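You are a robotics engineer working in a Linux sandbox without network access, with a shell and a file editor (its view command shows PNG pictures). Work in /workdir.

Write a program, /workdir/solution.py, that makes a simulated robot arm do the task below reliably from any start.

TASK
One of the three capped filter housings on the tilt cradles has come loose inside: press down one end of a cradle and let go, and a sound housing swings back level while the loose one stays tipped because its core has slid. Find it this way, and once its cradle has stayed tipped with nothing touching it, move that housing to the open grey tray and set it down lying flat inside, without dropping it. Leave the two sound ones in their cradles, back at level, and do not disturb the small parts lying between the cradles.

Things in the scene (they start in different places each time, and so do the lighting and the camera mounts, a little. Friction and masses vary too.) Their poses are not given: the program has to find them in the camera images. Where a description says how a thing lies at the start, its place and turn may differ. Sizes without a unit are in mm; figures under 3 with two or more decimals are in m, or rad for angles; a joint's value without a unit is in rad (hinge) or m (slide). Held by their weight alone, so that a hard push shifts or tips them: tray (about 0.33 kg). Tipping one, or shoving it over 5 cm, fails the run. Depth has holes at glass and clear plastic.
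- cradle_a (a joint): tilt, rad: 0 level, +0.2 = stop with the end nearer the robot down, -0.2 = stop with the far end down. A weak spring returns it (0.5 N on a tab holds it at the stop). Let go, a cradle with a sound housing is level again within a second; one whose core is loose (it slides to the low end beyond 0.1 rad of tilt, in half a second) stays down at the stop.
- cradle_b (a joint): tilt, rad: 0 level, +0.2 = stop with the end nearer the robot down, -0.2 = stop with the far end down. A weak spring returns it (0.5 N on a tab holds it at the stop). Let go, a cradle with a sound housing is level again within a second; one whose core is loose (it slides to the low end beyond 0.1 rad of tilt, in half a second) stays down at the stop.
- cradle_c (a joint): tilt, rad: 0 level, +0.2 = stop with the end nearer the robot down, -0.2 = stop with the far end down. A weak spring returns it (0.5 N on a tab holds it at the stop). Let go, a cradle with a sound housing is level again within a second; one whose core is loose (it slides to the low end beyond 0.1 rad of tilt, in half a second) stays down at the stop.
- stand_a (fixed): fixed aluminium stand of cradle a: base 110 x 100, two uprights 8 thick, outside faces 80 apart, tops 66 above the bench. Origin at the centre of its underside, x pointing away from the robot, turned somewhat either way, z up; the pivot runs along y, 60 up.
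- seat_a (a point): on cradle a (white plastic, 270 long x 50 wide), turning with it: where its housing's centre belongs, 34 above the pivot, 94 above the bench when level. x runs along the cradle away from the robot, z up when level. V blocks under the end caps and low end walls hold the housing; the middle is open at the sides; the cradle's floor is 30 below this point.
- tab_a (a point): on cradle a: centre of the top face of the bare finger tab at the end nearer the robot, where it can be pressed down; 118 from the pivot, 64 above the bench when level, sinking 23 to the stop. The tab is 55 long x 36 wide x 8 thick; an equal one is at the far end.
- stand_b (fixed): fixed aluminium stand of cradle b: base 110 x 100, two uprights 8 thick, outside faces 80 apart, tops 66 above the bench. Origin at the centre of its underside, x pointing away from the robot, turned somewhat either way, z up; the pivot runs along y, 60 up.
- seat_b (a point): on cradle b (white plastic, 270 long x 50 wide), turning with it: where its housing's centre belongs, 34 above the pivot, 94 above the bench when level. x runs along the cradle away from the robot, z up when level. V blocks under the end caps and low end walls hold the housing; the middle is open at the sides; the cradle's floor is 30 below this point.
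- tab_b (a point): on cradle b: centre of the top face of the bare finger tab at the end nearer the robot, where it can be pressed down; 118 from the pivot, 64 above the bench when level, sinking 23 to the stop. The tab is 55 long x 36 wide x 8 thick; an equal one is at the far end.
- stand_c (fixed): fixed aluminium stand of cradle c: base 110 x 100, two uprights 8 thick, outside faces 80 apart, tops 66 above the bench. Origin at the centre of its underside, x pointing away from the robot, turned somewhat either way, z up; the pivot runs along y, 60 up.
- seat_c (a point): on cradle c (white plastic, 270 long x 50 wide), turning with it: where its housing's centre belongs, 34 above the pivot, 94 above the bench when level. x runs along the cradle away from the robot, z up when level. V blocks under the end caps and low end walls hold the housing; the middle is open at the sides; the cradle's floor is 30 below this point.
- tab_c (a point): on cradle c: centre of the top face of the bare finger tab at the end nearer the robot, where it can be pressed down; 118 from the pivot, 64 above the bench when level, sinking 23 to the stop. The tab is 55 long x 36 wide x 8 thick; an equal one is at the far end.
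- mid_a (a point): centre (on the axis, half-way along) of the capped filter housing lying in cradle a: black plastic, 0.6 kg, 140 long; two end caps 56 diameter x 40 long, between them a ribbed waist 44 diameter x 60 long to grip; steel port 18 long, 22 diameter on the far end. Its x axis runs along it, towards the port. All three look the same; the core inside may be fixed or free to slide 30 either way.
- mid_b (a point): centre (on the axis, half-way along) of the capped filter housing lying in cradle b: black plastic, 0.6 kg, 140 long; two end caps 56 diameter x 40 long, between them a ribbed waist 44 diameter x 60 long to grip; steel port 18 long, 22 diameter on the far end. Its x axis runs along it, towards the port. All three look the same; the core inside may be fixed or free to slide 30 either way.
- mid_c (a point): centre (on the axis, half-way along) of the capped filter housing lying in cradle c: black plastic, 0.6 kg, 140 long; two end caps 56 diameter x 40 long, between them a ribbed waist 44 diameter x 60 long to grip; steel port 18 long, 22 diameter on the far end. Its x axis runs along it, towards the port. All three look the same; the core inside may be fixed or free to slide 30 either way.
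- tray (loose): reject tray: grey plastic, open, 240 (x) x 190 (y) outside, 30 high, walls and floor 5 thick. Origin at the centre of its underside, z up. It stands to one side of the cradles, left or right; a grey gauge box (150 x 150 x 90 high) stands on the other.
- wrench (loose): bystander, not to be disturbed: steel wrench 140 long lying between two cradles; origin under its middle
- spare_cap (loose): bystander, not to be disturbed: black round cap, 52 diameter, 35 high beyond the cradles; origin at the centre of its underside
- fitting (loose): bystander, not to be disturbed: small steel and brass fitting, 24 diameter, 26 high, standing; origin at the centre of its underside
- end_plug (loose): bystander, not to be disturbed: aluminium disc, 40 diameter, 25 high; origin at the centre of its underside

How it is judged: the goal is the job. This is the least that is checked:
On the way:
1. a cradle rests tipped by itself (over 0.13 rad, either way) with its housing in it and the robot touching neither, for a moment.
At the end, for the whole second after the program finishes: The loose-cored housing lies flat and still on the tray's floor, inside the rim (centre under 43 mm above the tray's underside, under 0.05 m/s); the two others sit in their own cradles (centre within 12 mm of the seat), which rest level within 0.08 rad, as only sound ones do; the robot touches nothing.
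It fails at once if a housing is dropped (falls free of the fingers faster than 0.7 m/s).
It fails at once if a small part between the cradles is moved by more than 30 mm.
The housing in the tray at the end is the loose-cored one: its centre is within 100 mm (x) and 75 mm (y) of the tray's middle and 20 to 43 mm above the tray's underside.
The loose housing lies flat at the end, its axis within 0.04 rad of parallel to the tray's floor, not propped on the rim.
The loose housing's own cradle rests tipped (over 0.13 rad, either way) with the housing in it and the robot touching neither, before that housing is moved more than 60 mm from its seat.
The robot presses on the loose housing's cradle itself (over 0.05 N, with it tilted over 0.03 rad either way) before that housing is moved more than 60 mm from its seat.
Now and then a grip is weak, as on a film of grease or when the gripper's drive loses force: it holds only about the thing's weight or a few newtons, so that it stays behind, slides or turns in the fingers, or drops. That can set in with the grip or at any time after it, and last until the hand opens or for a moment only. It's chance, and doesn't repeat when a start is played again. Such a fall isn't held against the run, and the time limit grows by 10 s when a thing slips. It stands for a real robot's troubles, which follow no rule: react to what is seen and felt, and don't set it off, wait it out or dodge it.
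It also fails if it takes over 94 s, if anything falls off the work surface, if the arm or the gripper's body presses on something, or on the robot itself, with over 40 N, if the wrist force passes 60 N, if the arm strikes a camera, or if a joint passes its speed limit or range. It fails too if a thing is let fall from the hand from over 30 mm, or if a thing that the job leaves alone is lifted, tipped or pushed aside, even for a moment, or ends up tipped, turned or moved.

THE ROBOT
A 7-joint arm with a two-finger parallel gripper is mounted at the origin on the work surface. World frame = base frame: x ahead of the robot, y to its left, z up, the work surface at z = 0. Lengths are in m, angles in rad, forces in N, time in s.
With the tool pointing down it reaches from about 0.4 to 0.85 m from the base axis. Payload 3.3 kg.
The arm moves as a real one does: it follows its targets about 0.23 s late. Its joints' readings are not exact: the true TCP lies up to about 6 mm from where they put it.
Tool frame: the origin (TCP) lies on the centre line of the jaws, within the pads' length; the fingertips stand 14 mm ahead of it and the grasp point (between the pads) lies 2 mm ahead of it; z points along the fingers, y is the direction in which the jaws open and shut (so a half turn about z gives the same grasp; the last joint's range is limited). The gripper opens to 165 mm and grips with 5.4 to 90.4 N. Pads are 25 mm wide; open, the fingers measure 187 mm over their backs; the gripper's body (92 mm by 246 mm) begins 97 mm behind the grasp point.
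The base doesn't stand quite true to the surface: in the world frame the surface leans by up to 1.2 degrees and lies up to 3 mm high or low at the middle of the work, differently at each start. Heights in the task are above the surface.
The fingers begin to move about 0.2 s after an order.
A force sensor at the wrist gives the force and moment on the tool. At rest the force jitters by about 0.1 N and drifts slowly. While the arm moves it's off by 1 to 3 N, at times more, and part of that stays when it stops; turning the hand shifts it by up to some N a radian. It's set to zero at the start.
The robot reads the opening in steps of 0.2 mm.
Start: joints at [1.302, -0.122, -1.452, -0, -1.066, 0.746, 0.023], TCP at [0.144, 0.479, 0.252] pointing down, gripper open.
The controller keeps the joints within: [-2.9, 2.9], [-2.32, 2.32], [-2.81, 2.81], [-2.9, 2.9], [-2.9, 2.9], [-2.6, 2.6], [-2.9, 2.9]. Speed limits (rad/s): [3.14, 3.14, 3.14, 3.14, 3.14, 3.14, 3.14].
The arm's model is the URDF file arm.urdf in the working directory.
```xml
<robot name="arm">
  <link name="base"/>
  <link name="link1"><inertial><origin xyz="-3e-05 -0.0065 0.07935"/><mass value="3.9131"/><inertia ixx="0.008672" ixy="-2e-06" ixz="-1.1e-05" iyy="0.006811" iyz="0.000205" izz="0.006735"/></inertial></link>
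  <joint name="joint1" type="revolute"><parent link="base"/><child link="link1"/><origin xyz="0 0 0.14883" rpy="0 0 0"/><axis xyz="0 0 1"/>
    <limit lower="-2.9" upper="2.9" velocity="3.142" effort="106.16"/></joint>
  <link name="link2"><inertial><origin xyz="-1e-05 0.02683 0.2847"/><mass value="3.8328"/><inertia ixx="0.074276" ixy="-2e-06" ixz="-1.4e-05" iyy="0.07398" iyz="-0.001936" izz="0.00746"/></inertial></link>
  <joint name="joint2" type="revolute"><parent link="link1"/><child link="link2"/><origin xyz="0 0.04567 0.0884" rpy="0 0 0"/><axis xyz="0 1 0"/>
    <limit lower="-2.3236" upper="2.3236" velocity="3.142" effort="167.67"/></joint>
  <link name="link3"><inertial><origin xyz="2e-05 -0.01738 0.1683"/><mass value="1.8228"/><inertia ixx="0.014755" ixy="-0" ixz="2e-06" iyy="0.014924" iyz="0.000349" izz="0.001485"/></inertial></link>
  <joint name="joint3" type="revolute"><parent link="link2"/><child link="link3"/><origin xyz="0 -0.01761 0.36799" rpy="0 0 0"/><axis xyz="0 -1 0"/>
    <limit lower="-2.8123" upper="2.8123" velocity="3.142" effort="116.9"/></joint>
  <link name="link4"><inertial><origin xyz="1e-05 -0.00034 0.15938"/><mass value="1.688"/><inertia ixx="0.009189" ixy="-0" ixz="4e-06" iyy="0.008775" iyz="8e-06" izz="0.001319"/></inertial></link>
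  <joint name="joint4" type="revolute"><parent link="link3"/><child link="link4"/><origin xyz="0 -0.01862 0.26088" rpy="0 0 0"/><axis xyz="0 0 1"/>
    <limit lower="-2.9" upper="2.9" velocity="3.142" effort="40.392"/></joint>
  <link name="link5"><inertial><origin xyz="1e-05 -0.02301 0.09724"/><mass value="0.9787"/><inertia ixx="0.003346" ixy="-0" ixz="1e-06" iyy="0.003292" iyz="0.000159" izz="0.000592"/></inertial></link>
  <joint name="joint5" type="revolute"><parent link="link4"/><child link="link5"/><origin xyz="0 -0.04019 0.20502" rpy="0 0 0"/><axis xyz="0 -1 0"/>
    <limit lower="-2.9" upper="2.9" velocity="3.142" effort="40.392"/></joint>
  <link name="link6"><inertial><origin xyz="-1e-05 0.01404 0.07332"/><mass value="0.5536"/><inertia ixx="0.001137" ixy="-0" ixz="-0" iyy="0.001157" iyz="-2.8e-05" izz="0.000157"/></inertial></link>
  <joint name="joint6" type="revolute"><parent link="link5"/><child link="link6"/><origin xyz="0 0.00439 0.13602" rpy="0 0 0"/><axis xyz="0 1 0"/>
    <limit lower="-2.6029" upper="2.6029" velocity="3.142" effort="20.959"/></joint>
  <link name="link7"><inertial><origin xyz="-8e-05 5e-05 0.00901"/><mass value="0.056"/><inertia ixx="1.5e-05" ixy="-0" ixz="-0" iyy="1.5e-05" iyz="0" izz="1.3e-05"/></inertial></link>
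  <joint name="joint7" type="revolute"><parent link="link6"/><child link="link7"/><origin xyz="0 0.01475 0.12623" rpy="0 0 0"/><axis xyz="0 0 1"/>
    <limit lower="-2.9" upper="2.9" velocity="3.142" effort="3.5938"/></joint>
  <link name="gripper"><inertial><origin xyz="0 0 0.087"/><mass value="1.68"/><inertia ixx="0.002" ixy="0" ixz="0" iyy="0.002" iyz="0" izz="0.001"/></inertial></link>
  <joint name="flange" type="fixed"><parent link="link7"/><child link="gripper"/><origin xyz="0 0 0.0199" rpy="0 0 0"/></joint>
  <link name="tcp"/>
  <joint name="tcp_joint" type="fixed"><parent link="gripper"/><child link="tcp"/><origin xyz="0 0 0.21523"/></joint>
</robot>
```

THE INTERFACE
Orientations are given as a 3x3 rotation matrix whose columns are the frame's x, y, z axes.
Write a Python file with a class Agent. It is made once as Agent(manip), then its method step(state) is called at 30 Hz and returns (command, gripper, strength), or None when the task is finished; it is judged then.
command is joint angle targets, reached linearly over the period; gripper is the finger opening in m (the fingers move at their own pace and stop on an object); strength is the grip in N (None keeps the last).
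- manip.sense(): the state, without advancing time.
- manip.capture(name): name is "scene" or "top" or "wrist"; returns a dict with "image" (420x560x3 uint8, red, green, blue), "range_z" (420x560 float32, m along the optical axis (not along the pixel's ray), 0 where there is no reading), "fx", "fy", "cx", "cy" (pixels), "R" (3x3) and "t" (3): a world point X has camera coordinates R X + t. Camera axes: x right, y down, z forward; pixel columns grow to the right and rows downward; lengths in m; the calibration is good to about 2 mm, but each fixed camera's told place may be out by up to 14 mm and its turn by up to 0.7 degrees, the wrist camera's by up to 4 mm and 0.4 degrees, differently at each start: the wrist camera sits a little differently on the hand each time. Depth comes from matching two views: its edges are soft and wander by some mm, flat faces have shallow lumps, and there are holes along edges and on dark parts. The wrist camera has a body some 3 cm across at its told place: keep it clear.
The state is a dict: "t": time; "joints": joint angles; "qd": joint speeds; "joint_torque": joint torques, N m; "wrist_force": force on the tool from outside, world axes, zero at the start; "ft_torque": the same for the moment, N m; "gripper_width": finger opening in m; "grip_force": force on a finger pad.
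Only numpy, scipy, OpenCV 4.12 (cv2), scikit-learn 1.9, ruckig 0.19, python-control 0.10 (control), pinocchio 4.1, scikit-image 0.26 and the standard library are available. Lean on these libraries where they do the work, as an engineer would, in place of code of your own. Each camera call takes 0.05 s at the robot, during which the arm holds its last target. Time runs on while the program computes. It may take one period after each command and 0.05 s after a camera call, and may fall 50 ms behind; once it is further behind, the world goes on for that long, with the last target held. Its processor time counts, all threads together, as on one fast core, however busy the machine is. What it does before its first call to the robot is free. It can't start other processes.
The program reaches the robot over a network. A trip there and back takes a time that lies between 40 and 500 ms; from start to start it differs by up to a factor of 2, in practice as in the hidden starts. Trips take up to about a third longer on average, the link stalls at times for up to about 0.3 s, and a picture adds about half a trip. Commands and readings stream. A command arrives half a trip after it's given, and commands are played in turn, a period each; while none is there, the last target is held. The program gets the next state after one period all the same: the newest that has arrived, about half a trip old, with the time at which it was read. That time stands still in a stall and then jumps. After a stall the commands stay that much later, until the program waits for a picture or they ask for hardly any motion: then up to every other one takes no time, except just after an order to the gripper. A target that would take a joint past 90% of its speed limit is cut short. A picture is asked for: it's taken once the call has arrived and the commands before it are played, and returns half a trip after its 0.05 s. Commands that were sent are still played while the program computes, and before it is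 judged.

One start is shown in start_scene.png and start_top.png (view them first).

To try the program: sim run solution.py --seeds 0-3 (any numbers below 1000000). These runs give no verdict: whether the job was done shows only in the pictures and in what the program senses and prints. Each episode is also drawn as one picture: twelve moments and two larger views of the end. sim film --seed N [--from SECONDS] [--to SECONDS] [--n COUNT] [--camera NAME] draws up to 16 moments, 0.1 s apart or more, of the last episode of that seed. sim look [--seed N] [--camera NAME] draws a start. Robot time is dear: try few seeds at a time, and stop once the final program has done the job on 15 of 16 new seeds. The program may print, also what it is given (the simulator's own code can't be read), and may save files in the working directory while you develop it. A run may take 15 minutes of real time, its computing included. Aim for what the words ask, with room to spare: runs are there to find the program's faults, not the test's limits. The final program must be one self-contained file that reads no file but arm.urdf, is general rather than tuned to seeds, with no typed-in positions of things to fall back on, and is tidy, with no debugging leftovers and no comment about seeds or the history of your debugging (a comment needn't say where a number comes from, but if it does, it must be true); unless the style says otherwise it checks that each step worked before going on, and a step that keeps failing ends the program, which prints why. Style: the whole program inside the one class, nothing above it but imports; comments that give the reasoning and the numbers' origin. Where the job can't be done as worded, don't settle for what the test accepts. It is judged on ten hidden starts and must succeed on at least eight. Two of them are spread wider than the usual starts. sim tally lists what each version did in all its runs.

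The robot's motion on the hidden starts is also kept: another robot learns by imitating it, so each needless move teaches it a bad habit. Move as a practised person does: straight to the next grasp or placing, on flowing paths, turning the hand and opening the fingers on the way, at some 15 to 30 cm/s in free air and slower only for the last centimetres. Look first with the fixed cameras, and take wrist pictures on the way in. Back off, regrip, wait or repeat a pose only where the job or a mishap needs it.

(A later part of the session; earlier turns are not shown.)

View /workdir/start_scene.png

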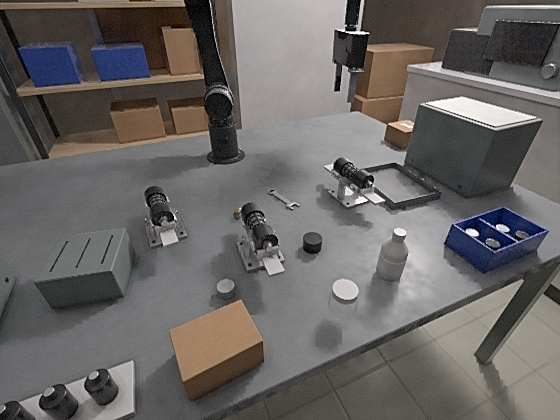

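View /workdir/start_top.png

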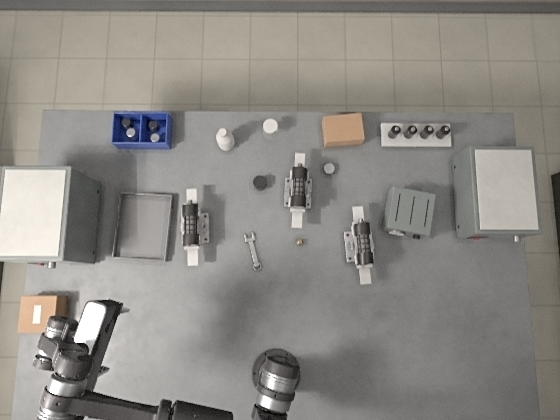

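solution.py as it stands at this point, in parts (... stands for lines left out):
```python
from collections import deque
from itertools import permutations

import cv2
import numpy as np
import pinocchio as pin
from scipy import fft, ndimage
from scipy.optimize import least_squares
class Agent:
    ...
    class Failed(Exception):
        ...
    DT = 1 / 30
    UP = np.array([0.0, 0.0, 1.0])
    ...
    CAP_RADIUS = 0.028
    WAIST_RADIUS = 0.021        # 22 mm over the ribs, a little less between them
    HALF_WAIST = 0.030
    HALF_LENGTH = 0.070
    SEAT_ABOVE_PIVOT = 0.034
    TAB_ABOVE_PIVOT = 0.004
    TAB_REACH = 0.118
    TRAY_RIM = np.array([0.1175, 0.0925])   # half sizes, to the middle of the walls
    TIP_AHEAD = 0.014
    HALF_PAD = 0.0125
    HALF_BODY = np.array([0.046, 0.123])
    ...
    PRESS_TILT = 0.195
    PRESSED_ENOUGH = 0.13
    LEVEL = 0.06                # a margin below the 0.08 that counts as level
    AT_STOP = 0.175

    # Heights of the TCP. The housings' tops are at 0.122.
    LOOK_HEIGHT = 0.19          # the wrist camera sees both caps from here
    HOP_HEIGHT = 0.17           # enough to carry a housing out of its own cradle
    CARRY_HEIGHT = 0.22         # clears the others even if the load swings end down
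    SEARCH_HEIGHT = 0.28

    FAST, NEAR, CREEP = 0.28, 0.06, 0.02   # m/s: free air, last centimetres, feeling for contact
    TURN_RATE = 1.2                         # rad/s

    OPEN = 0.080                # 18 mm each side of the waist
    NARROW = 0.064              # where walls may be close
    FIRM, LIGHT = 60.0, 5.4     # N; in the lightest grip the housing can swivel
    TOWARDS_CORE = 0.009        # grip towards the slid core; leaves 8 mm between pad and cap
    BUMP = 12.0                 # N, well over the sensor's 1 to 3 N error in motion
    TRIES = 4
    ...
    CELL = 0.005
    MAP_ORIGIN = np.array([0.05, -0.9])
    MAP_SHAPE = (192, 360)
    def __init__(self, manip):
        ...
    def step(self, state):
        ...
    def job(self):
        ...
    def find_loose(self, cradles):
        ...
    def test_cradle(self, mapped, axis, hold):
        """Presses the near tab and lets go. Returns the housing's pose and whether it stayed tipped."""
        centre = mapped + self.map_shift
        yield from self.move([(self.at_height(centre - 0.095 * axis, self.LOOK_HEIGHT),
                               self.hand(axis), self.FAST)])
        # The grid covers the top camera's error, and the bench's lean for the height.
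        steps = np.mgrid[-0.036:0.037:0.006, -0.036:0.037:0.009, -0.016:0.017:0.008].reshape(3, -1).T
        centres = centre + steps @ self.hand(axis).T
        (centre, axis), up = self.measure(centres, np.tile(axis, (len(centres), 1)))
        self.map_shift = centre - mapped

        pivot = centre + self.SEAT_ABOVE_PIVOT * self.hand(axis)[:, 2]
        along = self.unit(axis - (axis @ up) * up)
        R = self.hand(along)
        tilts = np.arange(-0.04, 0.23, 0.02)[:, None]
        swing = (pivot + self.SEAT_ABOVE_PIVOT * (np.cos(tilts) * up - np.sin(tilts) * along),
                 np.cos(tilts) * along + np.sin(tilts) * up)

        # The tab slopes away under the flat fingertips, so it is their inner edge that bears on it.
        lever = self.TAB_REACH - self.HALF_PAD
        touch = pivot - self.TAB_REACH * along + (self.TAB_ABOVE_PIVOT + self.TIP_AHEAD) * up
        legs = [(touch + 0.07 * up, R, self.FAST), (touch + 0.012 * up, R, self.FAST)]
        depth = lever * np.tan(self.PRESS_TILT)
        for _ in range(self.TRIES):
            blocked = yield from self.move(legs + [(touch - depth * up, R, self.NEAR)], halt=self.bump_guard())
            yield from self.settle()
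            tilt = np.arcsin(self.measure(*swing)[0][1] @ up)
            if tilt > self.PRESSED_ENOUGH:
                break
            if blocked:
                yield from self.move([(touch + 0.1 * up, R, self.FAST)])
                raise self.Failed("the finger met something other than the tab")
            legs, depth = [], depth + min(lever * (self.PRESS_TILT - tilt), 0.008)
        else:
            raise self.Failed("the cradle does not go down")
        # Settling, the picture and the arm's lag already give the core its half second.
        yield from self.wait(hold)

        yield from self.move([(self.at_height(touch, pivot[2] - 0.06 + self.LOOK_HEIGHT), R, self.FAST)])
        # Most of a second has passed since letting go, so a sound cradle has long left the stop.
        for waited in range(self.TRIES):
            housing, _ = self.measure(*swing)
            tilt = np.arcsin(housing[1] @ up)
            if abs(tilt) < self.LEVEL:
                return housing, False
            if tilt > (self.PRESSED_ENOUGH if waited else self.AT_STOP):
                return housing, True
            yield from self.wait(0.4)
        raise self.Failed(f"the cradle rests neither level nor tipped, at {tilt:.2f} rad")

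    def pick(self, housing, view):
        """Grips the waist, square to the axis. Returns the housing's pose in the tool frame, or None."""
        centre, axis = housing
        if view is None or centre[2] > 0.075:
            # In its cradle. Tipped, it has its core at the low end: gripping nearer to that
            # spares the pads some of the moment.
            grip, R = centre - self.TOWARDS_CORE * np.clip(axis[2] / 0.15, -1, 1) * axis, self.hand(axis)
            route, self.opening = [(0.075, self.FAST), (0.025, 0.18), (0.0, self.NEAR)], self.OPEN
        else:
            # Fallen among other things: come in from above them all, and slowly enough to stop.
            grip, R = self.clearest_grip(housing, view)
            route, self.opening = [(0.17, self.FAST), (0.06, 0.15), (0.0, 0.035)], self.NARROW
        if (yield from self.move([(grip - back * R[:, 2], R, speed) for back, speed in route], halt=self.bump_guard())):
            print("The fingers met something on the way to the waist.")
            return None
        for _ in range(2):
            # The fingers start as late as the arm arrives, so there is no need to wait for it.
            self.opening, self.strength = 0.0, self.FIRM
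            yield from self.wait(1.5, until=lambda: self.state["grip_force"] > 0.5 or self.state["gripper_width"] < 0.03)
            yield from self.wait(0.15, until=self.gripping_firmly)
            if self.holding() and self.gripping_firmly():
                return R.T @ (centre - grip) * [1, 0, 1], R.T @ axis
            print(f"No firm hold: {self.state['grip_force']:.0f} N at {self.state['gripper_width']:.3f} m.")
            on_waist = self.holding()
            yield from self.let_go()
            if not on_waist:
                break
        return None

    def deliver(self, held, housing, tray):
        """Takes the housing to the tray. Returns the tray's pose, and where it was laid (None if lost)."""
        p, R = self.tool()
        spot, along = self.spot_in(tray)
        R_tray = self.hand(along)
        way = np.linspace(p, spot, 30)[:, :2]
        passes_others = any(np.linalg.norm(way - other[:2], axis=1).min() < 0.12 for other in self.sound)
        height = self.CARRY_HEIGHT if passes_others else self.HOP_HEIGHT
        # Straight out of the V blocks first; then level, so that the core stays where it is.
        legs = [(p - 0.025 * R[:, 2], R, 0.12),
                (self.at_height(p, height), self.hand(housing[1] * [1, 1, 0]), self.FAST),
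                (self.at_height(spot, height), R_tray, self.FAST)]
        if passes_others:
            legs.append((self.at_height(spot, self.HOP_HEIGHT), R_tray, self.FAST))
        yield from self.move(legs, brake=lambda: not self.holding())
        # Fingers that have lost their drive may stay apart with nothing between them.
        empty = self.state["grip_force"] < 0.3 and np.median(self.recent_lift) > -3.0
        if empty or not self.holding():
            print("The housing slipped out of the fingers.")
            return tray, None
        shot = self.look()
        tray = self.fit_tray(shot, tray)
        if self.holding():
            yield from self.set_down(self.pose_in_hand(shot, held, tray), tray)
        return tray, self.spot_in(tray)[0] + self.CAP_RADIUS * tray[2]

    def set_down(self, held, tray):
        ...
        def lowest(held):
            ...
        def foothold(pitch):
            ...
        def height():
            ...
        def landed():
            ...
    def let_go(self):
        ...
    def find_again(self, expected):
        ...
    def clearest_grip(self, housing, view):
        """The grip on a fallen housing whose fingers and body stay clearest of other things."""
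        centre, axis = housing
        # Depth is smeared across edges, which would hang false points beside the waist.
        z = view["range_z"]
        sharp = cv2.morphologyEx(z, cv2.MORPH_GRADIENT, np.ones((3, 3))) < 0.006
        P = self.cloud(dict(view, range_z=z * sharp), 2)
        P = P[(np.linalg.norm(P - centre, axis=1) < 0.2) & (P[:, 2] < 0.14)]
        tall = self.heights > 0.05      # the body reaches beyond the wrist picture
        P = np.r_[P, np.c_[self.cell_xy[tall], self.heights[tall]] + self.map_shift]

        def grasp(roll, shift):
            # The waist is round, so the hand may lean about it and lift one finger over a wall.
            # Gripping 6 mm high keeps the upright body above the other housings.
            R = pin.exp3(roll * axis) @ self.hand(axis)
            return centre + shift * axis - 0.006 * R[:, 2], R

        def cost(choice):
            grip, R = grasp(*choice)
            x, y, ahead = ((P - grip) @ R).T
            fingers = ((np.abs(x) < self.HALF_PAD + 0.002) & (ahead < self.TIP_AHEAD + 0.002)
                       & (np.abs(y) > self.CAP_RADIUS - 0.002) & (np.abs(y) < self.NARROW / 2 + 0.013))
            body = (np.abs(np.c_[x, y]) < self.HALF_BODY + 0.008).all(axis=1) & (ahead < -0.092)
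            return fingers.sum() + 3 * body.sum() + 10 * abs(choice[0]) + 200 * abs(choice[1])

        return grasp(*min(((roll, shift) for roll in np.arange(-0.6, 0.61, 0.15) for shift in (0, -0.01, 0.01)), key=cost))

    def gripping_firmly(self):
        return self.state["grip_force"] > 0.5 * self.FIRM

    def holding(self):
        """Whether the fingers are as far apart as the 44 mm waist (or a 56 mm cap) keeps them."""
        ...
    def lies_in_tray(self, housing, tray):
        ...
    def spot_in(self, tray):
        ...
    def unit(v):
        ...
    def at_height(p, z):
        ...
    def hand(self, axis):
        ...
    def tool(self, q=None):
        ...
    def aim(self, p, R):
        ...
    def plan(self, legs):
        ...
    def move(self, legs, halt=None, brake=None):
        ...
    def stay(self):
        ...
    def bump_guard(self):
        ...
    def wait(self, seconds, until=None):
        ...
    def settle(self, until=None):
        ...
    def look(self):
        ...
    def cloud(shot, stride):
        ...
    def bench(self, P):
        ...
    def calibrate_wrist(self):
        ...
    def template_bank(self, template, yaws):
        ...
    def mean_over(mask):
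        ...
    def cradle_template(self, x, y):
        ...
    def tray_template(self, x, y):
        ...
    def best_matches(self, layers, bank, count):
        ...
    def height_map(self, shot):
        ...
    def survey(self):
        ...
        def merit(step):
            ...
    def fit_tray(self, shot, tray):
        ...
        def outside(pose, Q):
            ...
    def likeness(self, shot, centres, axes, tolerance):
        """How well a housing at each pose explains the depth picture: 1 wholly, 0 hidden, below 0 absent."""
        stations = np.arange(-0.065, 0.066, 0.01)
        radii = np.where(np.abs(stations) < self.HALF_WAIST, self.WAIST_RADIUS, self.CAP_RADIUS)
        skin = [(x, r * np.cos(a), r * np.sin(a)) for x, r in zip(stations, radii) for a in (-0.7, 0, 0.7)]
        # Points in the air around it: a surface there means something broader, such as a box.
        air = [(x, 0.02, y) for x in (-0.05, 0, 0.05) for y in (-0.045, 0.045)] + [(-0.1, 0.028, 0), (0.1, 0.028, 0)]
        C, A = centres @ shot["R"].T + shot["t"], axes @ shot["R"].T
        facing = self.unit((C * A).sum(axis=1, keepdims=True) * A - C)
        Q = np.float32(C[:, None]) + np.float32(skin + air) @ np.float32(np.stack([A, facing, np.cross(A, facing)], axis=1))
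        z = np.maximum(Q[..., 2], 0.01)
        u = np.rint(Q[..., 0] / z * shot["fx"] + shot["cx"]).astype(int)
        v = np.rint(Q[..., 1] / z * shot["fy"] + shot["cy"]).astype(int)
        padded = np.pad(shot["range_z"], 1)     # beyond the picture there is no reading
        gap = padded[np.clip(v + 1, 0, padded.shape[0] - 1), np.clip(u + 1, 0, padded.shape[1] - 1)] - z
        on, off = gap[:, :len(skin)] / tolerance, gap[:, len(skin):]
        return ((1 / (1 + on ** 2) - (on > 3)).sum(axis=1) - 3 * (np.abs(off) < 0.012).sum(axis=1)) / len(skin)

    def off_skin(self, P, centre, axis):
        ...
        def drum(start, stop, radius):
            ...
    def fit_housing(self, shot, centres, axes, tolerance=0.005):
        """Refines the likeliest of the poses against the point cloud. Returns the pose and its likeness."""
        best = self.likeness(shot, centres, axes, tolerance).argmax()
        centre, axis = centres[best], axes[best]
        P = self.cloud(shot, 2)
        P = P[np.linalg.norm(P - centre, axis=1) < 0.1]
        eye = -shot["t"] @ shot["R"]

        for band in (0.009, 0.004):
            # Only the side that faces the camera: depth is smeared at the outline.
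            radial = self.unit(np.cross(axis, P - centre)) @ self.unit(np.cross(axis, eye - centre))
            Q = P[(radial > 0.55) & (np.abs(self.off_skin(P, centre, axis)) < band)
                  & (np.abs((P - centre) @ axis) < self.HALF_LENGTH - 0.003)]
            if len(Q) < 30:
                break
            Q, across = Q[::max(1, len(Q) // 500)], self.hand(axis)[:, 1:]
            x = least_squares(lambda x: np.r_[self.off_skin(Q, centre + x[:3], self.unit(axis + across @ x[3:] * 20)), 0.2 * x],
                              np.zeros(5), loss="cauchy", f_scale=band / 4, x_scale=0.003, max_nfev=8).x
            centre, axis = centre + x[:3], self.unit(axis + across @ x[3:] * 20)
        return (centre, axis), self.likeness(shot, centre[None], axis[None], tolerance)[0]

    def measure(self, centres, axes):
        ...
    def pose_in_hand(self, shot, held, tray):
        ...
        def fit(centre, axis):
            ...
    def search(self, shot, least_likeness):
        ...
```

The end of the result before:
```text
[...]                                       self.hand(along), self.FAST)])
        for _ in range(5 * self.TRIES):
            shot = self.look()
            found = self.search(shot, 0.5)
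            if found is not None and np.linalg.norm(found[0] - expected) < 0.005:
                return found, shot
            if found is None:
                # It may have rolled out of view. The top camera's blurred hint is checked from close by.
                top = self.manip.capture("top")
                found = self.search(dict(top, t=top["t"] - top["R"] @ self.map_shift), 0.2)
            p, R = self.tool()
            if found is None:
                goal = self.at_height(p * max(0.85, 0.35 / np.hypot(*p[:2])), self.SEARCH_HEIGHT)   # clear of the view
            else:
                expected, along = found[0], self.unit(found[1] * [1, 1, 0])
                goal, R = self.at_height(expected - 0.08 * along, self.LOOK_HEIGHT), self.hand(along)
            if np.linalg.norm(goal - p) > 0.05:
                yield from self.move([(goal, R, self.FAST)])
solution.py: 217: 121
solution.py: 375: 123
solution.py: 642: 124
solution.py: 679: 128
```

```bash
cd /workdir; python - <<'E'
s=open('solution.py').read()
def rep(a,b):
    global s
    assert s.count(a)==1,a
    s=s.replace(a,b)
rep("""        way = np.linspace(p, spot, 30)[:, :2]
        passes_others = any(np.linalg.norm(way - other[:2], axis=1).min() < 0.12 for other in self.sound)
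""","""        # It goes higher if the way draws to within a housing's length of another.
        gaps = [np.linalg.norm((np.linspace(p, spot, 30) - other)[:, :2], axis=1) for other in self.sound]
        passes_others = any(gap.min() < min(0.18, gap[0]) for gap in gaps)
""")
rep("# Most of a second has passed since letting go, so a sound cradle has long left the stop.","# A sound cradle follows the finger up, so by now it has long left the stop. In doubt, look again.")
rep("""            yield from self.wait(1.5, until=lambda: self.state["grip_force"] > 0.5 or self.state["gripper_width"] < 0.03)
""","""            yield from self.wait(1.5, until=lambda: self.state["grip_force"] > 0.5
                                 or self.state["gripper_width"] < 0.03)
""")
rep("""        return grasp(*min(((roll, shift) for roll in np.arange(-0.6, 0.61, 0.15) for shift in (0, -0.01, 0.01)), key=cost))
""","""        return grasp(*min(product(np.arange(-0.6, 0.61, 0.15), (0, -0.01, 0.01)), key=cost))
""")
rep("import permutations","import permutations, product")
rep("""        Q = np.float32(C[:, None]) + np.float32(skin + air) @ np.float32(np.stack([A, facing, np.cross(A, facing)], axis=1))
""","""        frames = np.stack([A, facing, np.cross(A, facing)], axis=1)
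        Q = np.float32(C[:, None]) + np.float32(skin + air) @ np.float32(frames)
""")
i=s.index("            x = least_squares(lambda x: np.r_[self.off_skin");j=s.index("        return (centre, axis), self.likeness")
s=s[:i]+'''
            def moved(x):
                """Three shifts and two tilts, the tilts as the travel of a cap 50 mm from the centre."""
                return centre + x[:3], self.unit(axis + across @ x[3:] / 0.05)

            centre, axis = moved(least_squares(lambda x: np.r_[self.off_skin(Q, *moved(x)), 0.2 * x], np.zeros(5),
                                               loss="cauchy", f_scale=band / 4, x_scale=0.003, max_nfev=8).x)
'''+s[j:]
rep("0.28, 0.06, 0.02   #","0.28, 0.06, 0.02    #")
rep("        yield from self.move([(self.at_height(centre - 0.095","        # Nearly over the tab, which leaves the housing in the wrist camera's view.\n        yield from self.move([(self.at_height(centre - 0.095")
rep("self.at_height(touch, pivot[2] - 0.06 + self.LOOK_HEIGHT)","self.at_height(touch, self.LOOK_HEIGHT)")
open('solution.py','w').write(s)
E
awk 'length>120{print FNR": "length}' solution.py; sed -n '345,$p' solution.py; sim run solution.py --seeds 100-107
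```

```text
                expected, along = found[0], self.unit(found[1] * [1, 1, 0])
                goal, R = self.at_height(expected - 0.08 * along, self.LOOK_HEIGHT), self.hand(along)
            if np.linalg.norm(goal - p) > 0.05:
                yield from self.move([(goal, R, self.FAST)])
            else:
                yield from self.wait(0.3)   # a second picture shows whether it still rolls
        raise self.Failed("the housing is not to be seen at rest")

    def clearest_grip(self, housing, view):
        """The grip on a fallen housing whose fingers and body stay clearest of other things."""
        centre, axis = housing
        # Depth is smeared across edges, which would hang false points beside the waist.
        z = view["range_z"]
        sharp = cv2.morphologyEx(z, cv2.MORPH_GRADIENT, np.ones((3, 3))) < 0.006
        P = self.cloud(dict(view, range_z=z * sharp), 2)
        P = P[(np.linalg.norm(P - centre, axis=1) < 0.2) & (P[:, 2] < 0.14)]
        tall = self.heights > 0.05      # the body reaches beyond the wrist picture
        P = np.r_[P, np.c_[self.cell_xy[tall], self.heights[tall]] + self.map_shift]

        def grasp(roll, shift):
            # The waist is round, so the hand may lean about it and lift one finger over a wall.
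            # Gripping 6 mm high keeps the upright body above the other housings.
            R = pin.exp3(roll * axis) @ self.hand(axis)
            return centre + shift * axis - 0.006 * R[:, 2], R

        def cost(choice):
            grip, R = grasp(*choice)
            x, y, ahead = ((P - grip) @ R).T
            fingers = ((np.abs(x) < self.HALF_PAD + 0.002) & (ahead < self.TIP_AHEAD + 0.002)
                       & (np.abs(y) > self.CAP_RADIUS - 0.002) & (np.abs(y) < self.NARROW / 2 + 0.013))
            body = (np.abs(np.c_[x, y]) < self.HALF_BODY + 0.008).all(axis=1) & (ahead < -0.092)
            return fingers.sum() + 3 * body.sum() + 10 * abs(choice[0]) + 200 * abs(choice[1])

        return grasp(*min(product(np.arange(-0.6, 0.61, 0.15), (0, -0.01, 0.01)), key=cost))

    def gripping_firmly(self):
        return self.state["grip_force"] > 0.5 * self.FIRM

    def holding(self):
        """Whether the fingers are as far apart as the 44 mm waist (or a 56 mm cap) keeps them."""
        return 0.034 < self.state["gripper_width"] < 0.060

    def lies_in_tray(self, housing, tray):
        floor, along, up = tray
        offset = housing[0] - floor
        inside = (np.abs(offset @ self.hand(along)[:, :2]) < self.TRAY_RIM - 0.015).all()
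        return inside and abs(housing[1] @ up) < 0.035 and offset @ up < self.CAP_RADIUS + 0.008

    def spot_in(self, tray):
        """The point of the tray's floor for the housing's centre, and the direction for its axis."""
        floor, along, _ = tray
        return floor + self.tray_side_step * self.hand(along)[:, 1], along

    # ---------------------------------------------------------------- motion

    @staticmethod
    def unit(v):
        return v / np.linalg.norm(v, axis=-1, keepdims=True)

    @staticmethod
    def at_height(p, z):
        return np.array([p[0], p[1], z])

    def hand(self, axis):
        """The tool's turn with the jaws level and across the axis, the camera (on its -x side) leading."""
        x = -self.unit(axis)
        y = self.unit(np.cross(x, self.UP))
        return np.c_[x, y, np.cross(x, y)]

    def tool(self, q=None):
        """The TCP's place and turn at the joint angles q, by default the last target."""
        pin.framesForwardKinematics(self.model, self.data, np.asarray(self.q if q is None else q))
        pose = self.data.oMf[self.tcp]
        return pose.translation.copy(), pose.rotation.copy()

    def aim(self, p, R):
        """Sets the joint target for a nearby pose. The spare joint drifts towards the start posture."""
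        q = self.q.copy()
        pull = min(0.05, 5 * np.linalg.norm(p - self.tool()[0]))    # no drift while the hand is still
        for _ in range(3):
            p_now, R_now = self.tool(q)
            error = np.r_[p - p_now, pin.log3(R @ R_now.T)]
            J = pin.computeFrameJacobian(self.model, self.data, q, self.tcp, pin.LOCAL_WORLD_ALIGNED)
            home, pull = pull * (self.posture - q), 0.0
            q += home + J.T @ np.linalg.solve(J @ J.T + 1e-4 * np.eye(6), error - J @ home)
        # 0.08 rad a period is three quarters of the joints' speed limit.
        if np.abs(q - self.q).max() > 0.08 or (np.abs(q) > self.model.upperPositionLimit - 0.05).any():
            raise self.Failed(f"the pose at {np.round(p, 2)} is out of reach")
        self.q = q

    def plan(self, legs):
        """One flowing path through the legs (place, turn, speed): a row of place and turn per period."""
        start, R_start = self.tool()
        knots = [np.r_[start, 0, 0, 0]] + [np.r_[p, pin.log3(R @ R_start.T)] for p, R, _ in legs]
        steps = np.diff(knots, axis=0)
        durations = np.maximum(np.linalg.norm(steps[:, :3], axis=1) / [speed for *_, speed in legs],
                               np.linalg.norm(steps[:, 3:], axis=1) / self.TURN_RATE) + 1e-6
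        # Each leg's progress is a ramp smoothed by a bell, so it overlaps the next one and the
        # corner is rounded. Long legs get a longer bell and so wider curves, short ones stay exact.
        times = np.r_[0, np.cumsum(durations)]
        beside = np.r_[0, np.minimum(durations[:-1], durations[1:]), 0]
        bells = np.clip(1.5 * beside, 0.3, 0.7)
        t = np.arange((times - bells / 2).min(), (times + bells / 2).max(), self.DT)[1:, None]
        u = np.clip((t - times) / bells, -0.5, 0.5)
        hinge = bells * ((u + 0.5) ** 2 / 2 - (1 + np.cos(2 * np.pi * u)) / (4 * np.pi ** 2))
        hinge += np.maximum(t - times - bells / 2, 0)
        progress = (hinge[:, :-1] - hinge[:, 1:]) / durations
        return np.r_[knots[0] + progress @ steps, [knots[-1]]], R_start

    def move(self, legs, halt=None, brake=None):
        """Follows the legs. Stops dead on halt() (a contact), smoothly on brake(); returns whether it did."""
        path, R_start = self.plan(legs)
        place, rate, braking = 0.0, 1.0, False
        while place <= len(path) - 1 and rate > 0:
            if halt and halt():
                yield from self.stay()
                return True
            braking = braking or bool(brake and brake())
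            row = np.array([np.interp(place, np.arange(len(path)), column) for column in path.T])
            self.aim(row[:3], pin.exp3(row[3:]) @ R_start)
            yield
            rate -= 0.125 * braking
            place += rate
        return braking

    def stay(self):
        """Takes the target, which runs ahead of the arm, back to where the arm is."""
        start, goal = self.q, np.array(self.state["joints"])
        count = int(np.abs(goal - start).max() / 0.04) + 1
        for k in range(1, count + 1):
            self.q = start + (goal - start) * k / count
            yield

    def bump_guard(self):
        rest = np.array(self.state["wrist_force"])
        return lambda: np.linalg.norm(self.state["wrist_force"] - rest) > self.BUMP

    def wait(self, seconds, until=None):
        for _ in range(round(seconds / self.DT)):
            if until and until():
                return
            yield

    def settle(self, until=None):
        """Waits for the arm to catch up with its target."""
        goal = self.tool()[0]
        yield from self.wait(0.8, lambda: np.linalg.norm(self.tool(self.state["joints"])[0] - goal) < 0.0015
                             or bool(until and until()))

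    # ---------------------------------------------------------------- pictures

    def look(self):
        shot = dict(self.manip.capture("wrist"))
        shot["t"] = shot["t"] + self.eye_shift
        self.state = self.manip.sense()
        return shot

    @staticmethod
    def cloud(shot, stride):
        z = shot["range_z"][::stride, ::stride]
        v, u = np.nonzero(z > 0)
        rays = np.c_[(u * stride - shot["cx"]) / shot["fx"], (v * stride - shot["cy"]) / shot["fy"], np.ones(len(u))]
        return (rays * z[v, u, None] - shot["t"]) @ shot["R"]

    def bench(self, P):
        """Fits the bench, the commonest height near z = 0. Returns each point's height over it, and its normal."""
        low = P[np.abs(P[:, 2]) < 0.05]
        if len(low) < 50:
            raise self.Failed("the bench is not in view")
        low = low[::max(1, len(low) // 3000)]
        A = np.c_[low[:, :2], np.ones(len(low))]
        plane = np.array([0, 0, np.median(low[:, 2])])
        for band in (0.02, 0.01, 0.006, 0.004, 0.003):
            on = np.abs(A @ plane - low[:, 2]) < band
            plane = np.linalg.lstsq(A[on], low[on, 2], rcond=None)[0]
        return P[:, 2] - P[:, :2] @ plane[:2] - plane[2], self.unit(np.r_[-plane[:2], 1])

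    def calibrate_wrist(self):
        """The open fingers are in view at known places: where they appear shows the camera's offset."""
        shot = self.look()
        p, R = self.tool(self.state["joints"])
        local = (self.cloud(shot, 1) - p) @ R
        near = (np.abs(local[:, 0]) < 0.03) & (np.abs(local[:, 2] + 0.01) < 0.015)
        pads = [local[near & (np.abs(side * local[:, 1] - 0.085) < 0.02)] for side in (1, -1)]
        if min(map(len, pads)) > 50:
            # The edge towards the camera is seen densely, so a low percentile finds it.
            dx = np.mean([np.percentile(pad[:, 0], 10) for pad in pads]) + self.HALF_PAD
            dy = np.mean([np.median(pad[np.abs(pad[:, 0] - dx) < 0.007, 1]) for pad in pads])
            self.eye_shift = shot["R"] @ R @ np.clip([dx, dy, 0], -0.006, 0.006)
        self.eye_in_tool = shot["R"] @ p + shot["t"] + self.eye_shift, shot["R"] @ R

    def template_bank(self, template, yaws):
        """The spectra of a template's layers at each yaw."""
        X, Y = np.meshgrid(*[fft.fftfreq(n, 1 / n) * self.CELL for n in self.MAP_SHAPE], indexing="ij")
        layers = [template(np.abs(X * np.cos(a) + Y * np.sin(a)), np.abs(Y * np.cos(a) - X * np.sin(a))) for a in yaws]
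        return yaws, fft.rfft2(np.float32(layers))

    @staticmethod
    def mean_over(mask):
        return mask / mask.sum()

    def cradle_template(self, x, y):
        """A narrow bar at the housing's height, with a narrow tab, lower, beyond each end. At best 2."""
        mean, ends = self.mean_over, (x > 0.095) & (x < 0.135)
        tabs = mean(ends & (y < 0.015))
        return [mean((x < 0.068) & (y < 0.02)) - mean((x < 0.07) & (y > 0.045) & (y < 0.06)) - tabs,
                tabs - mean(ends & (y > 0.03) & (y < 0.045))]

    def tray_template(self, x, y):
        """A rim above what is on either side of it, and nothing tall within."""
        mean, out = self.mean_over, np.maximum(x - self.TRAY_RIM[0], y - self.TRAY_RIM[1])
        return [mean(np.abs(out) < 0.005) - 0.7 * mean(out < -0.015) - 0.3 * mean(np.abs(out - 0.02) < 0.005),
                -2 * mean(out < 0)]

    def best_matches(self, layers, bank, count):
        """The best (score, place, direction) of a template, within reach and apart from each other."""
        yaws, spectra = bank
        scores = fft.irfft2((spectra * fft.rfft2(np.float32(layers))).sum(axis=1), self.MAP_SHAPE)
        best = scores.max(axis=0)
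        best[np.abs(np.linalg.norm(self.cell_xy, axis=2) - 0.62) > 0.28] = -np.inf
        found = []
        for _ in range(count):
            i, j = np.unravel_index(best.argmax(), best.shape)
            yaw = yaws[scores[:, i, j].argmax()]
            found.append((best[i, j], self.cell_xy[i, j], np.array([np.cos(yaw), np.sin(yaw), 0])))
            best[np.linalg.norm(self.cell_xy - self.cell_xy[i, j], axis=2) < 0.09] = -np.inf
        return found

    def height_map(self, shot):
        P = self.cloud(shot, 1)
        cells = np.round((P[:, :2] - self.MAP_ORIGIN) / self.CELL).astype(int)
        inside = ((cells >= 0) & (cells < self.MAP_SHAPE)).all(axis=1)
        H = np.full(self.MAP_SHAPE, -np.inf)
        np.maximum.at(H, tuple(cells[inside].T), self.bench(P[inside])[0])
        return H[tuple(ndimage.distance_transform_edt(np.isinf(H), return_distances=False, return_indices=True))]

    def survey(self):
        """Finds the three housings and the tray from above. Returns their poses."""
        maps = []
        for _ in range(self.TRIES):
            maps.append(self.height_map(self.manip.capture("top")))
            H = np.mean(maps, axis=0)
            cradles = self.best_matches([(H > 0.09) & (H < 0.145), (H > 0.04) & (H < 0.09)], self.cradle_bank, 3)
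            # From this far the thin 30 mm rim is blurred to about a third of its height. So are
            # the skirts of taller things, which are therefore blanked.
            rim = np.clip(H, -0.005, 0.015) / 0.015 * ~ndimage.binary_dilation(H > 0.04, iterations=4)
            (score, tray, along), = self.best_matches([rim, np.abs(H) > 0.045], self.tray_bank, 1)
            if cradles[-1][0] > 1.35 and score > 0.33:
                break
        else:
            raise self.Failed("the top camera does not show three cradles and the tray")

        H[(H > 0.15) & (self.cell_xy[..., 0] < 0.3)] = 0.0    # the arm itself
        self.heights = H

        # The gripper's body overhangs the tray's long sides by 28 mm. If something taller than
        # the housings stands close by, the spot moves away from it, as far as the fingers allow.
        walls = (self.cell_xy[H > 0.135] - tray) @ self.hand(along)[:2, :2]

        def merit(step):
            gaps = np.linalg.norm(np.maximum(np.abs(walls - [0, step]) - self.HALF_BODY, 0), axis=1)
            return gaps.min(initial=0.04) - 0.1 * abs(step)

        self.tray_side_step = max(np.arange(-0.035, 0.036, 0.005), key=merit)
        return [(np.r_[xy, 0.094], axis) for _, xy, axis in cradles], (np.r_[tray, 0.005], along, self.UP)

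    def fit_tray(self, shot, tray):
        """Fits the rim and the floor in a wrist picture. Returns the tray's pose."""
        P = self.cloud(shot, 3)
        heights, _ = self.bench(P)
        centre, along, _ = tray

        def outside(pose, Q):
            c, s = np.cos(pose[2]), np.sin(pose[2])
            return (np.abs((Q[:, :2] - pose[:2]) @ [[c, -s], [s, c]]) - self.TRAY_RIM).max(axis=1)

        pose = guess = np.r_[centre[:2], np.arctan2(along[1], along[0])]
        rim = P[(heights > 0.014) & (heights < 0.036) & (np.abs(outside(pose, P)) < 0.035)]
        # A weak pull to the guess settles whatever the visible part of the rim leaves open.
        for scale in (0.01, 0.003):
            pose = least_squares(lambda x: np.r_[outside(x, rim), 0.3 * (x - guess) * [1, 1, 0.1]], pose,
                                 loss="cauchy", f_scale=scale, x_scale=[1, 1, 10], max_nfev=15).x
        if (np.abs(outside(pose, rim)) < 0.005).sum() < 60:
            raise self.Failed("the wrist camera does not find the tray's rim")
        floor = P[outside(pose, P) < -0.015]
        above, up = self.bench(floor)
        on_floor = floor[np.abs(above) < 0.003].mean(axis=0)
        centre = np.r_[pose[:2], on_floor[2] - (pose[:2] - on_floor[:2]) @ up[:2] / up[2]]
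        along = np.array([np.cos(pose[2]), np.sin(pose[2]), 0])
        return centre, self.unit(along - (along @ up) * up), up

    def likeness(self, shot, centres, axes, tolerance):
        """How well a housing at each pose explains the depth picture: 1 wholly, 0 hidden, below 0 absent."""
        stations = np.arange(-0.065, 0.066, 0.01)
        radii = np.where(np.abs(stations) < self.HALF_WAIST, self.WAIST_RADIUS, self.CAP_RADIUS)
        skin = [(x, r * np.cos(a), r * np.sin(a)) for x, r in zip(stations, radii) for a in (-0.7, 0, 0.7)]
        # Points in the air around it: a surface there means something broader, such as a box.
        air = [(x, 0.02, y) for x in (-0.05, 0, 0.05) for y in (-0.045, 0.045)] + [(-0.1, 0.028, 0), (0.1, 0.028, 0)]
        C, A = centres @ shot["R"].T + shot["t"], axes @ shot["R"].T
        facing = self.unit((C * A).sum(axis=1, keepdims=True) * A - C)
        frames = np.stack([A, facing, np.cross(A, facing)], axis=1)
        Q = np.float32(C[:, None]) + np.float32(skin + air) @ np.float32(frames)
        z = np.maximum(Q[..., 2], 0.01)
        u = np.rint(Q[..., 0] / z * shot["fx"] + shot["cx"]).astype(int)
        v = np.rint(Q[..., 1] / z * shot["fy"] + shot["cy"]).astype(int)
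        padded = np.pad(shot["range_z"], 1)     # beyond the picture there is no reading
        gap = padded[np.clip(v + 1, 0, padded.shape[0] - 1), np.clip(u + 1, 0, padded.shape[1] - 1)] - z
        on, off = gap[:, :len(skin)] / tolerance, gap[:, len(skin):]
        return ((1 / (1 + on ** 2) - (on > 3)).sum(axis=1) - 3 * (np.abs(off) < 0.012).sum(axis=1)) / len(skin)

    def off_skin(self, P, centre, axis):
        """Signed distance of points from a housing's surface. The port is allowed at either end."""
        x = np.abs(((P - centre) * axis).sum(axis=-1))
        r = np.sqrt(np.maximum(((P - centre) ** 2).sum(axis=-1) - x ** 2, 0))

        def drum(start, stop, radius):
            past, out = np.maximum(start - x, x - stop), r - radius
            return np.hypot(np.maximum(past, 0), np.maximum(out, 0)) + np.minimum(np.maximum(past, out), 0)

        return np.minimum.reduce([drum(-1, self.HALF_LENGTH, self.WAIST_RADIUS), drum(-1, 0.088, 0.011),
                                  drum(self.HALF_WAIST, self.HALF_LENGTH, self.CAP_RADIUS)])

    def fit_housing(self, shot, centres, axes, tolerance=0.005):
        """Refines the likeliest of the poses against the point cloud. Returns the pose and its likeness."""
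        best = self.likeness(shot, centres, axes, tolerance).argmax()
        centre, axis = centres[best], axes[best]
        P = self.cloud(shot, 2)
        P = P[np.linalg.norm(P - centre, axis=1) < 0.1]
        eye = -shot["t"] @ shot["R"]

        for band in (0.009, 0.004):
            # Only the side that faces the camera: depth is smeared at the outline.
            radial = self.unit(np.cross(axis, P - centre)) @ self.unit(np.cross(axis, eye - centre))
            Q = P[(radial > 0.55) & (np.abs(self.off_skin(P, centre, axis)) < band)
                  & (np.abs((P - centre) @ axis) < self.HALF_LENGTH - 0.003)]
            if len(Q) < 30:
                break
            Q, across = Q[::max(1, len(Q) // 500)], self.hand(axis)[:, 1:]

            def moved(x):
                """Three shifts and two tilts, the tilts as the travel of a cap 50 mm from the centre."""
                return centre + x[:3], self.unit(axis + across @ x[3:] / 0.05)

            centre, axis = moved(least_squares(lambda x: np.r_[self.off_skin(Q, *moved(x)), 0.2 * x], np.zeros(5),
                                               loss="cauchy", f_scale=band / 4, x_scale=0.003, max_nfev=8).x)
        return (centre, axis), self.likeness(shot, centre[None], axis[None], tolerance)[0]

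    def measure(self, centres, axes):
        """Looks for a housing near the given poses. Returns its pose and the bench's normal."""
        for _ in range(self.TRIES):
            shot = self.look()
            housing, likeness = self.fit_housing(shot, centres, axes)
            if likeness > 0.25:     # from close by, little more than one cap is in the picture
                return housing, self.bench(self.cloud(shot, 4))[1]
        raise self.Failed("the wrist camera does not find the housing in its cradle")

    def pose_in_hand(self, shot, held, tray):
        """The housing's pose in the tool frame: as it was, unless the picture shows that it has moved."""
        P = self.cloud(shot, 3)
        P = P[(P - tray[0]) @ tray[2] > 0.03]
        P = (P @ shot["R"].T + shot["t"] - self.eye_in_tool[0]) @ self.eye_in_tool[1]
        # Between the pads and ahead of the gripper's body there is nothing but the housing.
        P = P[(np.abs(P[:, 1]) < 0.018) & (np.linalg.norm(P, axis=1) < 0.105) & (P[:, 2] > -0.09)]
        if len(P) < 20:
            # Held, but hidden by the hand: it has swung round and hangs by its heavy end.
            axis = np.array([-np.cos(1.4), 0, -np.sin(1.4)])
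            return np.linalg.norm(held[0]) * axis, axis
        P = P[::len(P) // 100 + 1]

        def fit(centre, axis):
            """Roughly the share of the points that lie within 5 mm of the surface."""
            return (1 / (1 + (self.off_skin(P, centre, axis) / 0.005) ** 2)).mean(axis=-1)

        if fit(*held) > 0.7:
            return held
        # Between flat pads it can only turn about the jaws' axis, slide along itself and sink.
        turn, slide, sink = np.mgrid[-1.5:1.51:0.06, -0.018:0.019:0.0045, -0.008:0.013:0.004].reshape(3, -1)
        axes = np.c_[-np.cos(turn), np.zeros_like(turn), -np.sin(turn)]
        centres = slide[:, None] * axes + sink[:, None] * np.cross(axes, [0, -1, 0])
        best = fit(centres[:, None], axes[:, None]).argmax()
        return centres[best], axes[best]

    def search(self, shot, least_likeness):
        """The pose of a lying housing where the first survey showed none, or None."""
        P = self.cloud(shot, 2)
        P = P[np.abs(np.linalg.norm(P[:, :2], axis=1) - 0.6) < 0.32]
        heights, _ = self.bench(P)
        cells = (P[:, :2] - self.map_shift[:2] - self.MAP_ORIGIN) / self.CELL
        before = ndimage.map_coordinates(self.heights, cells.T, order=0, mode="nearest")
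        new = (heights > np.maximum(before + 0.02, 0.04)) & (heights < 0.14)
        for centre in self.sound:
            new &= np.linalg.norm(P - centre, axis=1) > 0.06
        if not new.any():
            return None
        # Any of these points may be the top of the waist: one is tried from each centimetre cube.
        tops = P[new][np.unique(np.floor(P[new] / 0.01) @ [1e6, 1e3, 1], return_index=True)[1]]
        yaw, pitch = np.mgrid[-1.5:1.51:0.2, -0.25:0.26:0.25].reshape(2, -1)
        axes = np.c_[np.cos(yaw) * np.cos(pitch), np.sin(yaw) * np.cos(pitch), np.sin(pitch)]
        centres = np.repeat(tops - self.WAIST_RADIUS * self.UP, len(axes), axis=0)
        (centre, axis), likeness = self.fit_housing(shot, centres, np.tile(axes, (len(tops), 1)), 0.007)
        if likeness < least_likeness or any(np.linalg.norm(centre - other) < 0.05 for other in self.sound):
            return None
        return centre, axis * np.sign(axis[:2] @ centre[:2])
seed 100: ran (22.88 s, 0.76 s of it while the program computed)
  peaks (forces smoothed over 0.04 s; joint_speed as a share of its limit): {'wrist_N': 9.81, 'joint_speed': 0.26}
  printed:
    Cradle 1: back at level.
    Cradle 2: back at level.
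    Cradle 3: stays tipped.
    The loose housing lies flat in the tray.
seed 101: ran (20.92 s, 0.53 s of it while the program computed)
  peaks (forces smoothed over 0.04 s; joint_speed as a share of its limit): {'wrist_N': 10.66, 'joint_speed': 0.27}
  printed:
    Cradle 1: back at level.
    Cradle 2: back at level.
    Cradle 3: stays tipped.
    The loose housing lies flat in the tray.
seed 102: ran (15.98 s, 0.32 s of it while the program computed)
  peaks (forces smoothed over 0.04 s; joint_speed as a share of its limit): {'wrist_N': 10.98, 'joint_speed': 0.26}
  printed:
    Cradle 1: stays tipped.
    The loose housing lies flat in the tray.
seed 103: ran (21.16 s, 0.53 s of it while the program computed)
  peaks (forces smoothed over 0.04 s; joint_speed as a share of its limit): {'wrist_N': 9.81, 'joint_speed': 0.28}
  printed:
    Cradle 1: back at level.
    Cradle 2: back at level.
    Cradle 3: stays tipped.
    The loose housing lies flat in the tray.
seed 104: ran (18.12 s, 0.42 s of it while the program computed)
  peaks (forces smoothed over 0.04 s; joint_speed as a share of its limit): {'wrist_N': 9.65, 'joint_speed': 0.26}
  printed:
    Cradle 1: back at level.
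    Cradle 2: stays tipped.
    The loose housing lies flat in the tray.
seed 105: ran (17.72 s, 0.93 s of it while the program computed)
  peaks (forces smoothed over 0.04 s; joint_speed as a share of its limit): {'wrist_N': 18.24, 'joint_speed': 0.28}
  printed:
    Cradle 1: stays tipped.
    The housing slipped out of the fingers.
    Try 1: the housing is not lying in the tray.
    The loose housing lies flat in the tray.
seed 106: ran (26.47 s, 0.46 s of it while the program computed)
  peaks (forces smoothed over 0.04 s; joint_speed as a share of its limit): {'wrist_N': 11.35, 'joint_speed': 0.26}
  printed:
    Cradle 1: back at level.
    Cradle 2: back at level.
    Cradle 3: stays tipped.
    The housing slipped out of the fingers.
    Try 1: the housing is not lying in the tray.
    The loose housing lies flat in the tray.
seed 107: ran (21.42 s, 0.37 s of it while the program computed)
  peaks (forces smoothed over 0.04 s; joint_speed as a share of its limit): {'wrist_N': 9.56, 'joint_speed': 0.25}
  printed:
    Cradle 1: back at level.
    Cradle 2: back at level.
    Cradle 3: stays tipped.
    The loose housing lies flat in the tray.
seed 100 drawn, picture: /workdir/pics/film_30_100.png
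seed 101 drawn, picture: /workdir/pics/film_30_101.png
seed 102 drawn, picture: /workdir/pics/film_30_102.png
seed 103 drawn, picture: /workdir/pics/film_30_103.png
seed 104 drawn, picture: /workdir/pics/film_30_104.png
seed 105 drawn, picture: /workdir/pics/film_30_105.png
seed 106 drawn, picture: /workdir/pics/film_30_106.png
seed 107 drawn, picture: /workdir/pics/film_30_107.png
8 run
```

View /workdir/pics/film_30_105.png

View /workdir/pics/film_30_106.png

```bash
cd /workdir; sim tally | tail -3
```

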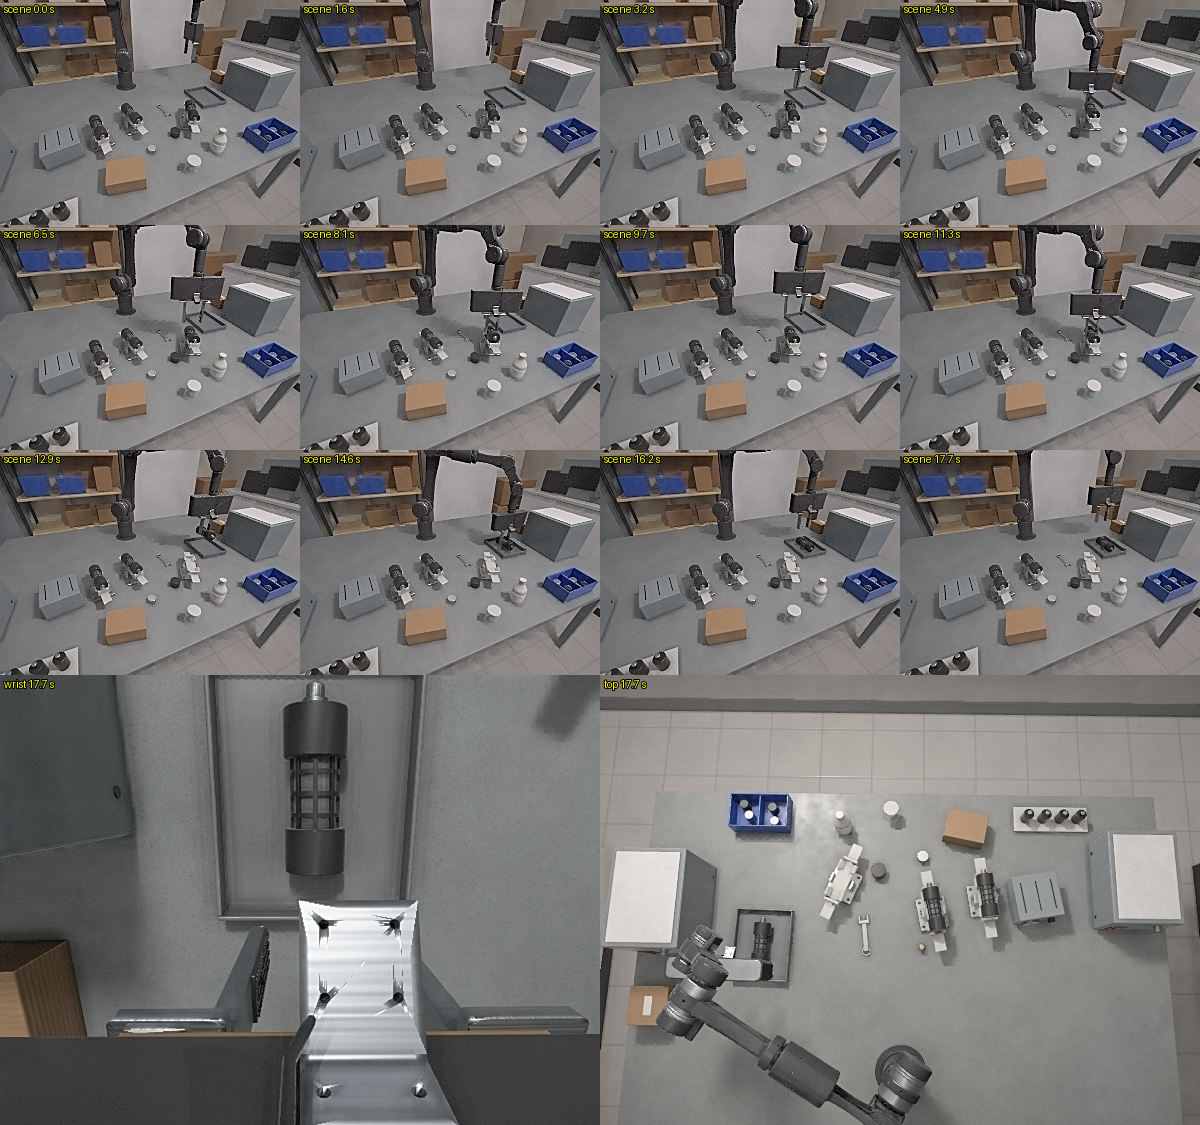

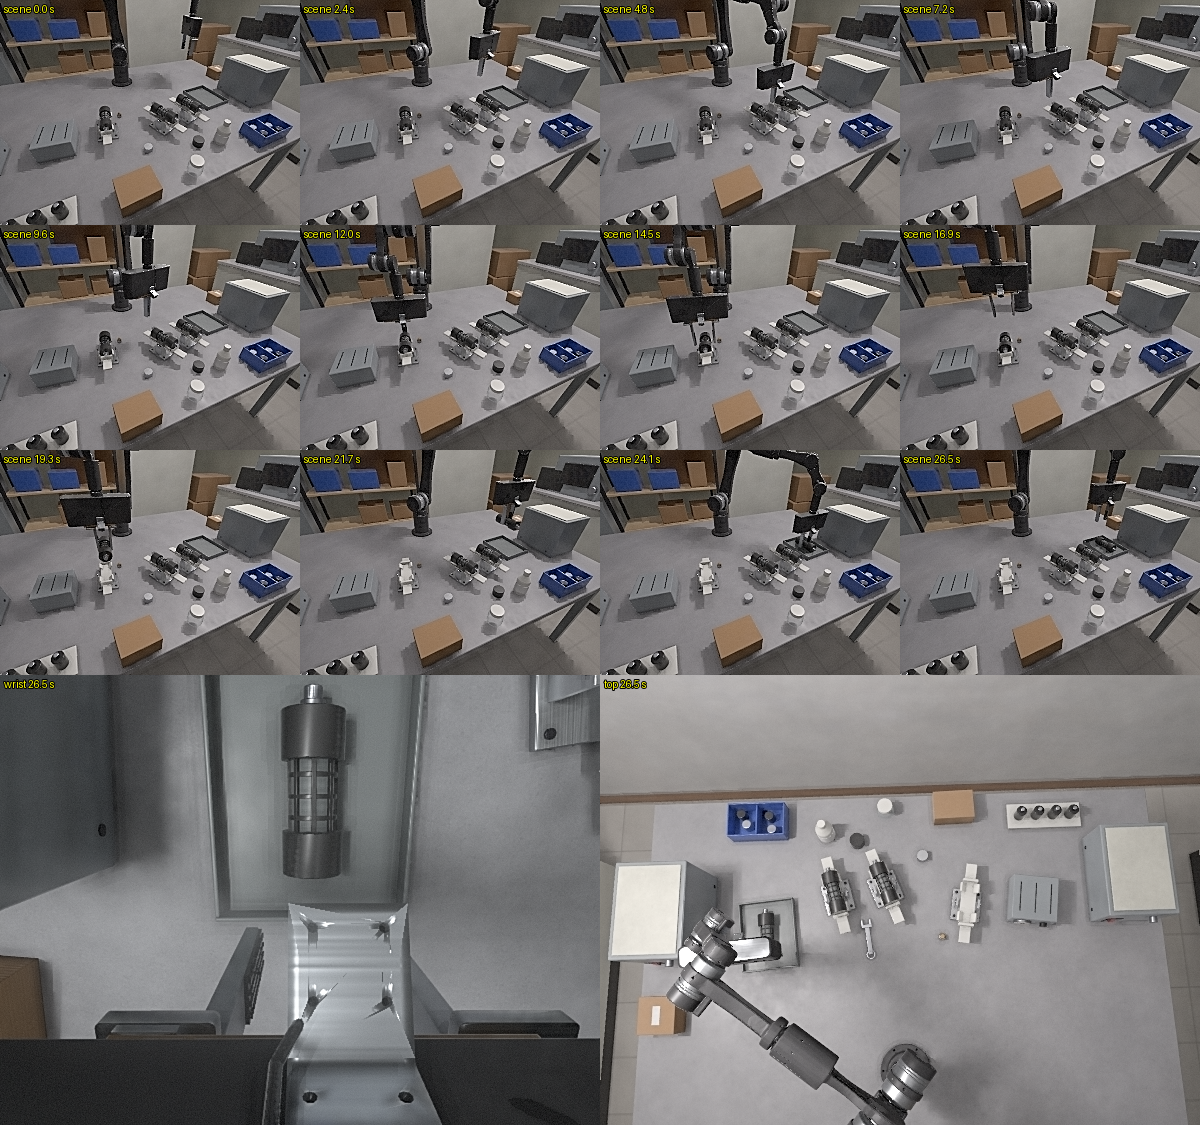

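```text
version 10, dev/run.py: 1 runs, on seeds 3; peak wrist force 10 N, highest fall 0 mm, largest shift of a thing to be left alone 0 mm
version 11, dev/run.py: 1 runs, on seeds 1; peak wrist force 10 N, highest fall 0 mm, largest shift of a thing to be left alone 0 mm
version 12, solution.py as it stands: 8 runs, on seeds 100-107; peak wrist force 18 N, highest fall 0 mm, largest shift of a thing to be left alone 0 mm
```

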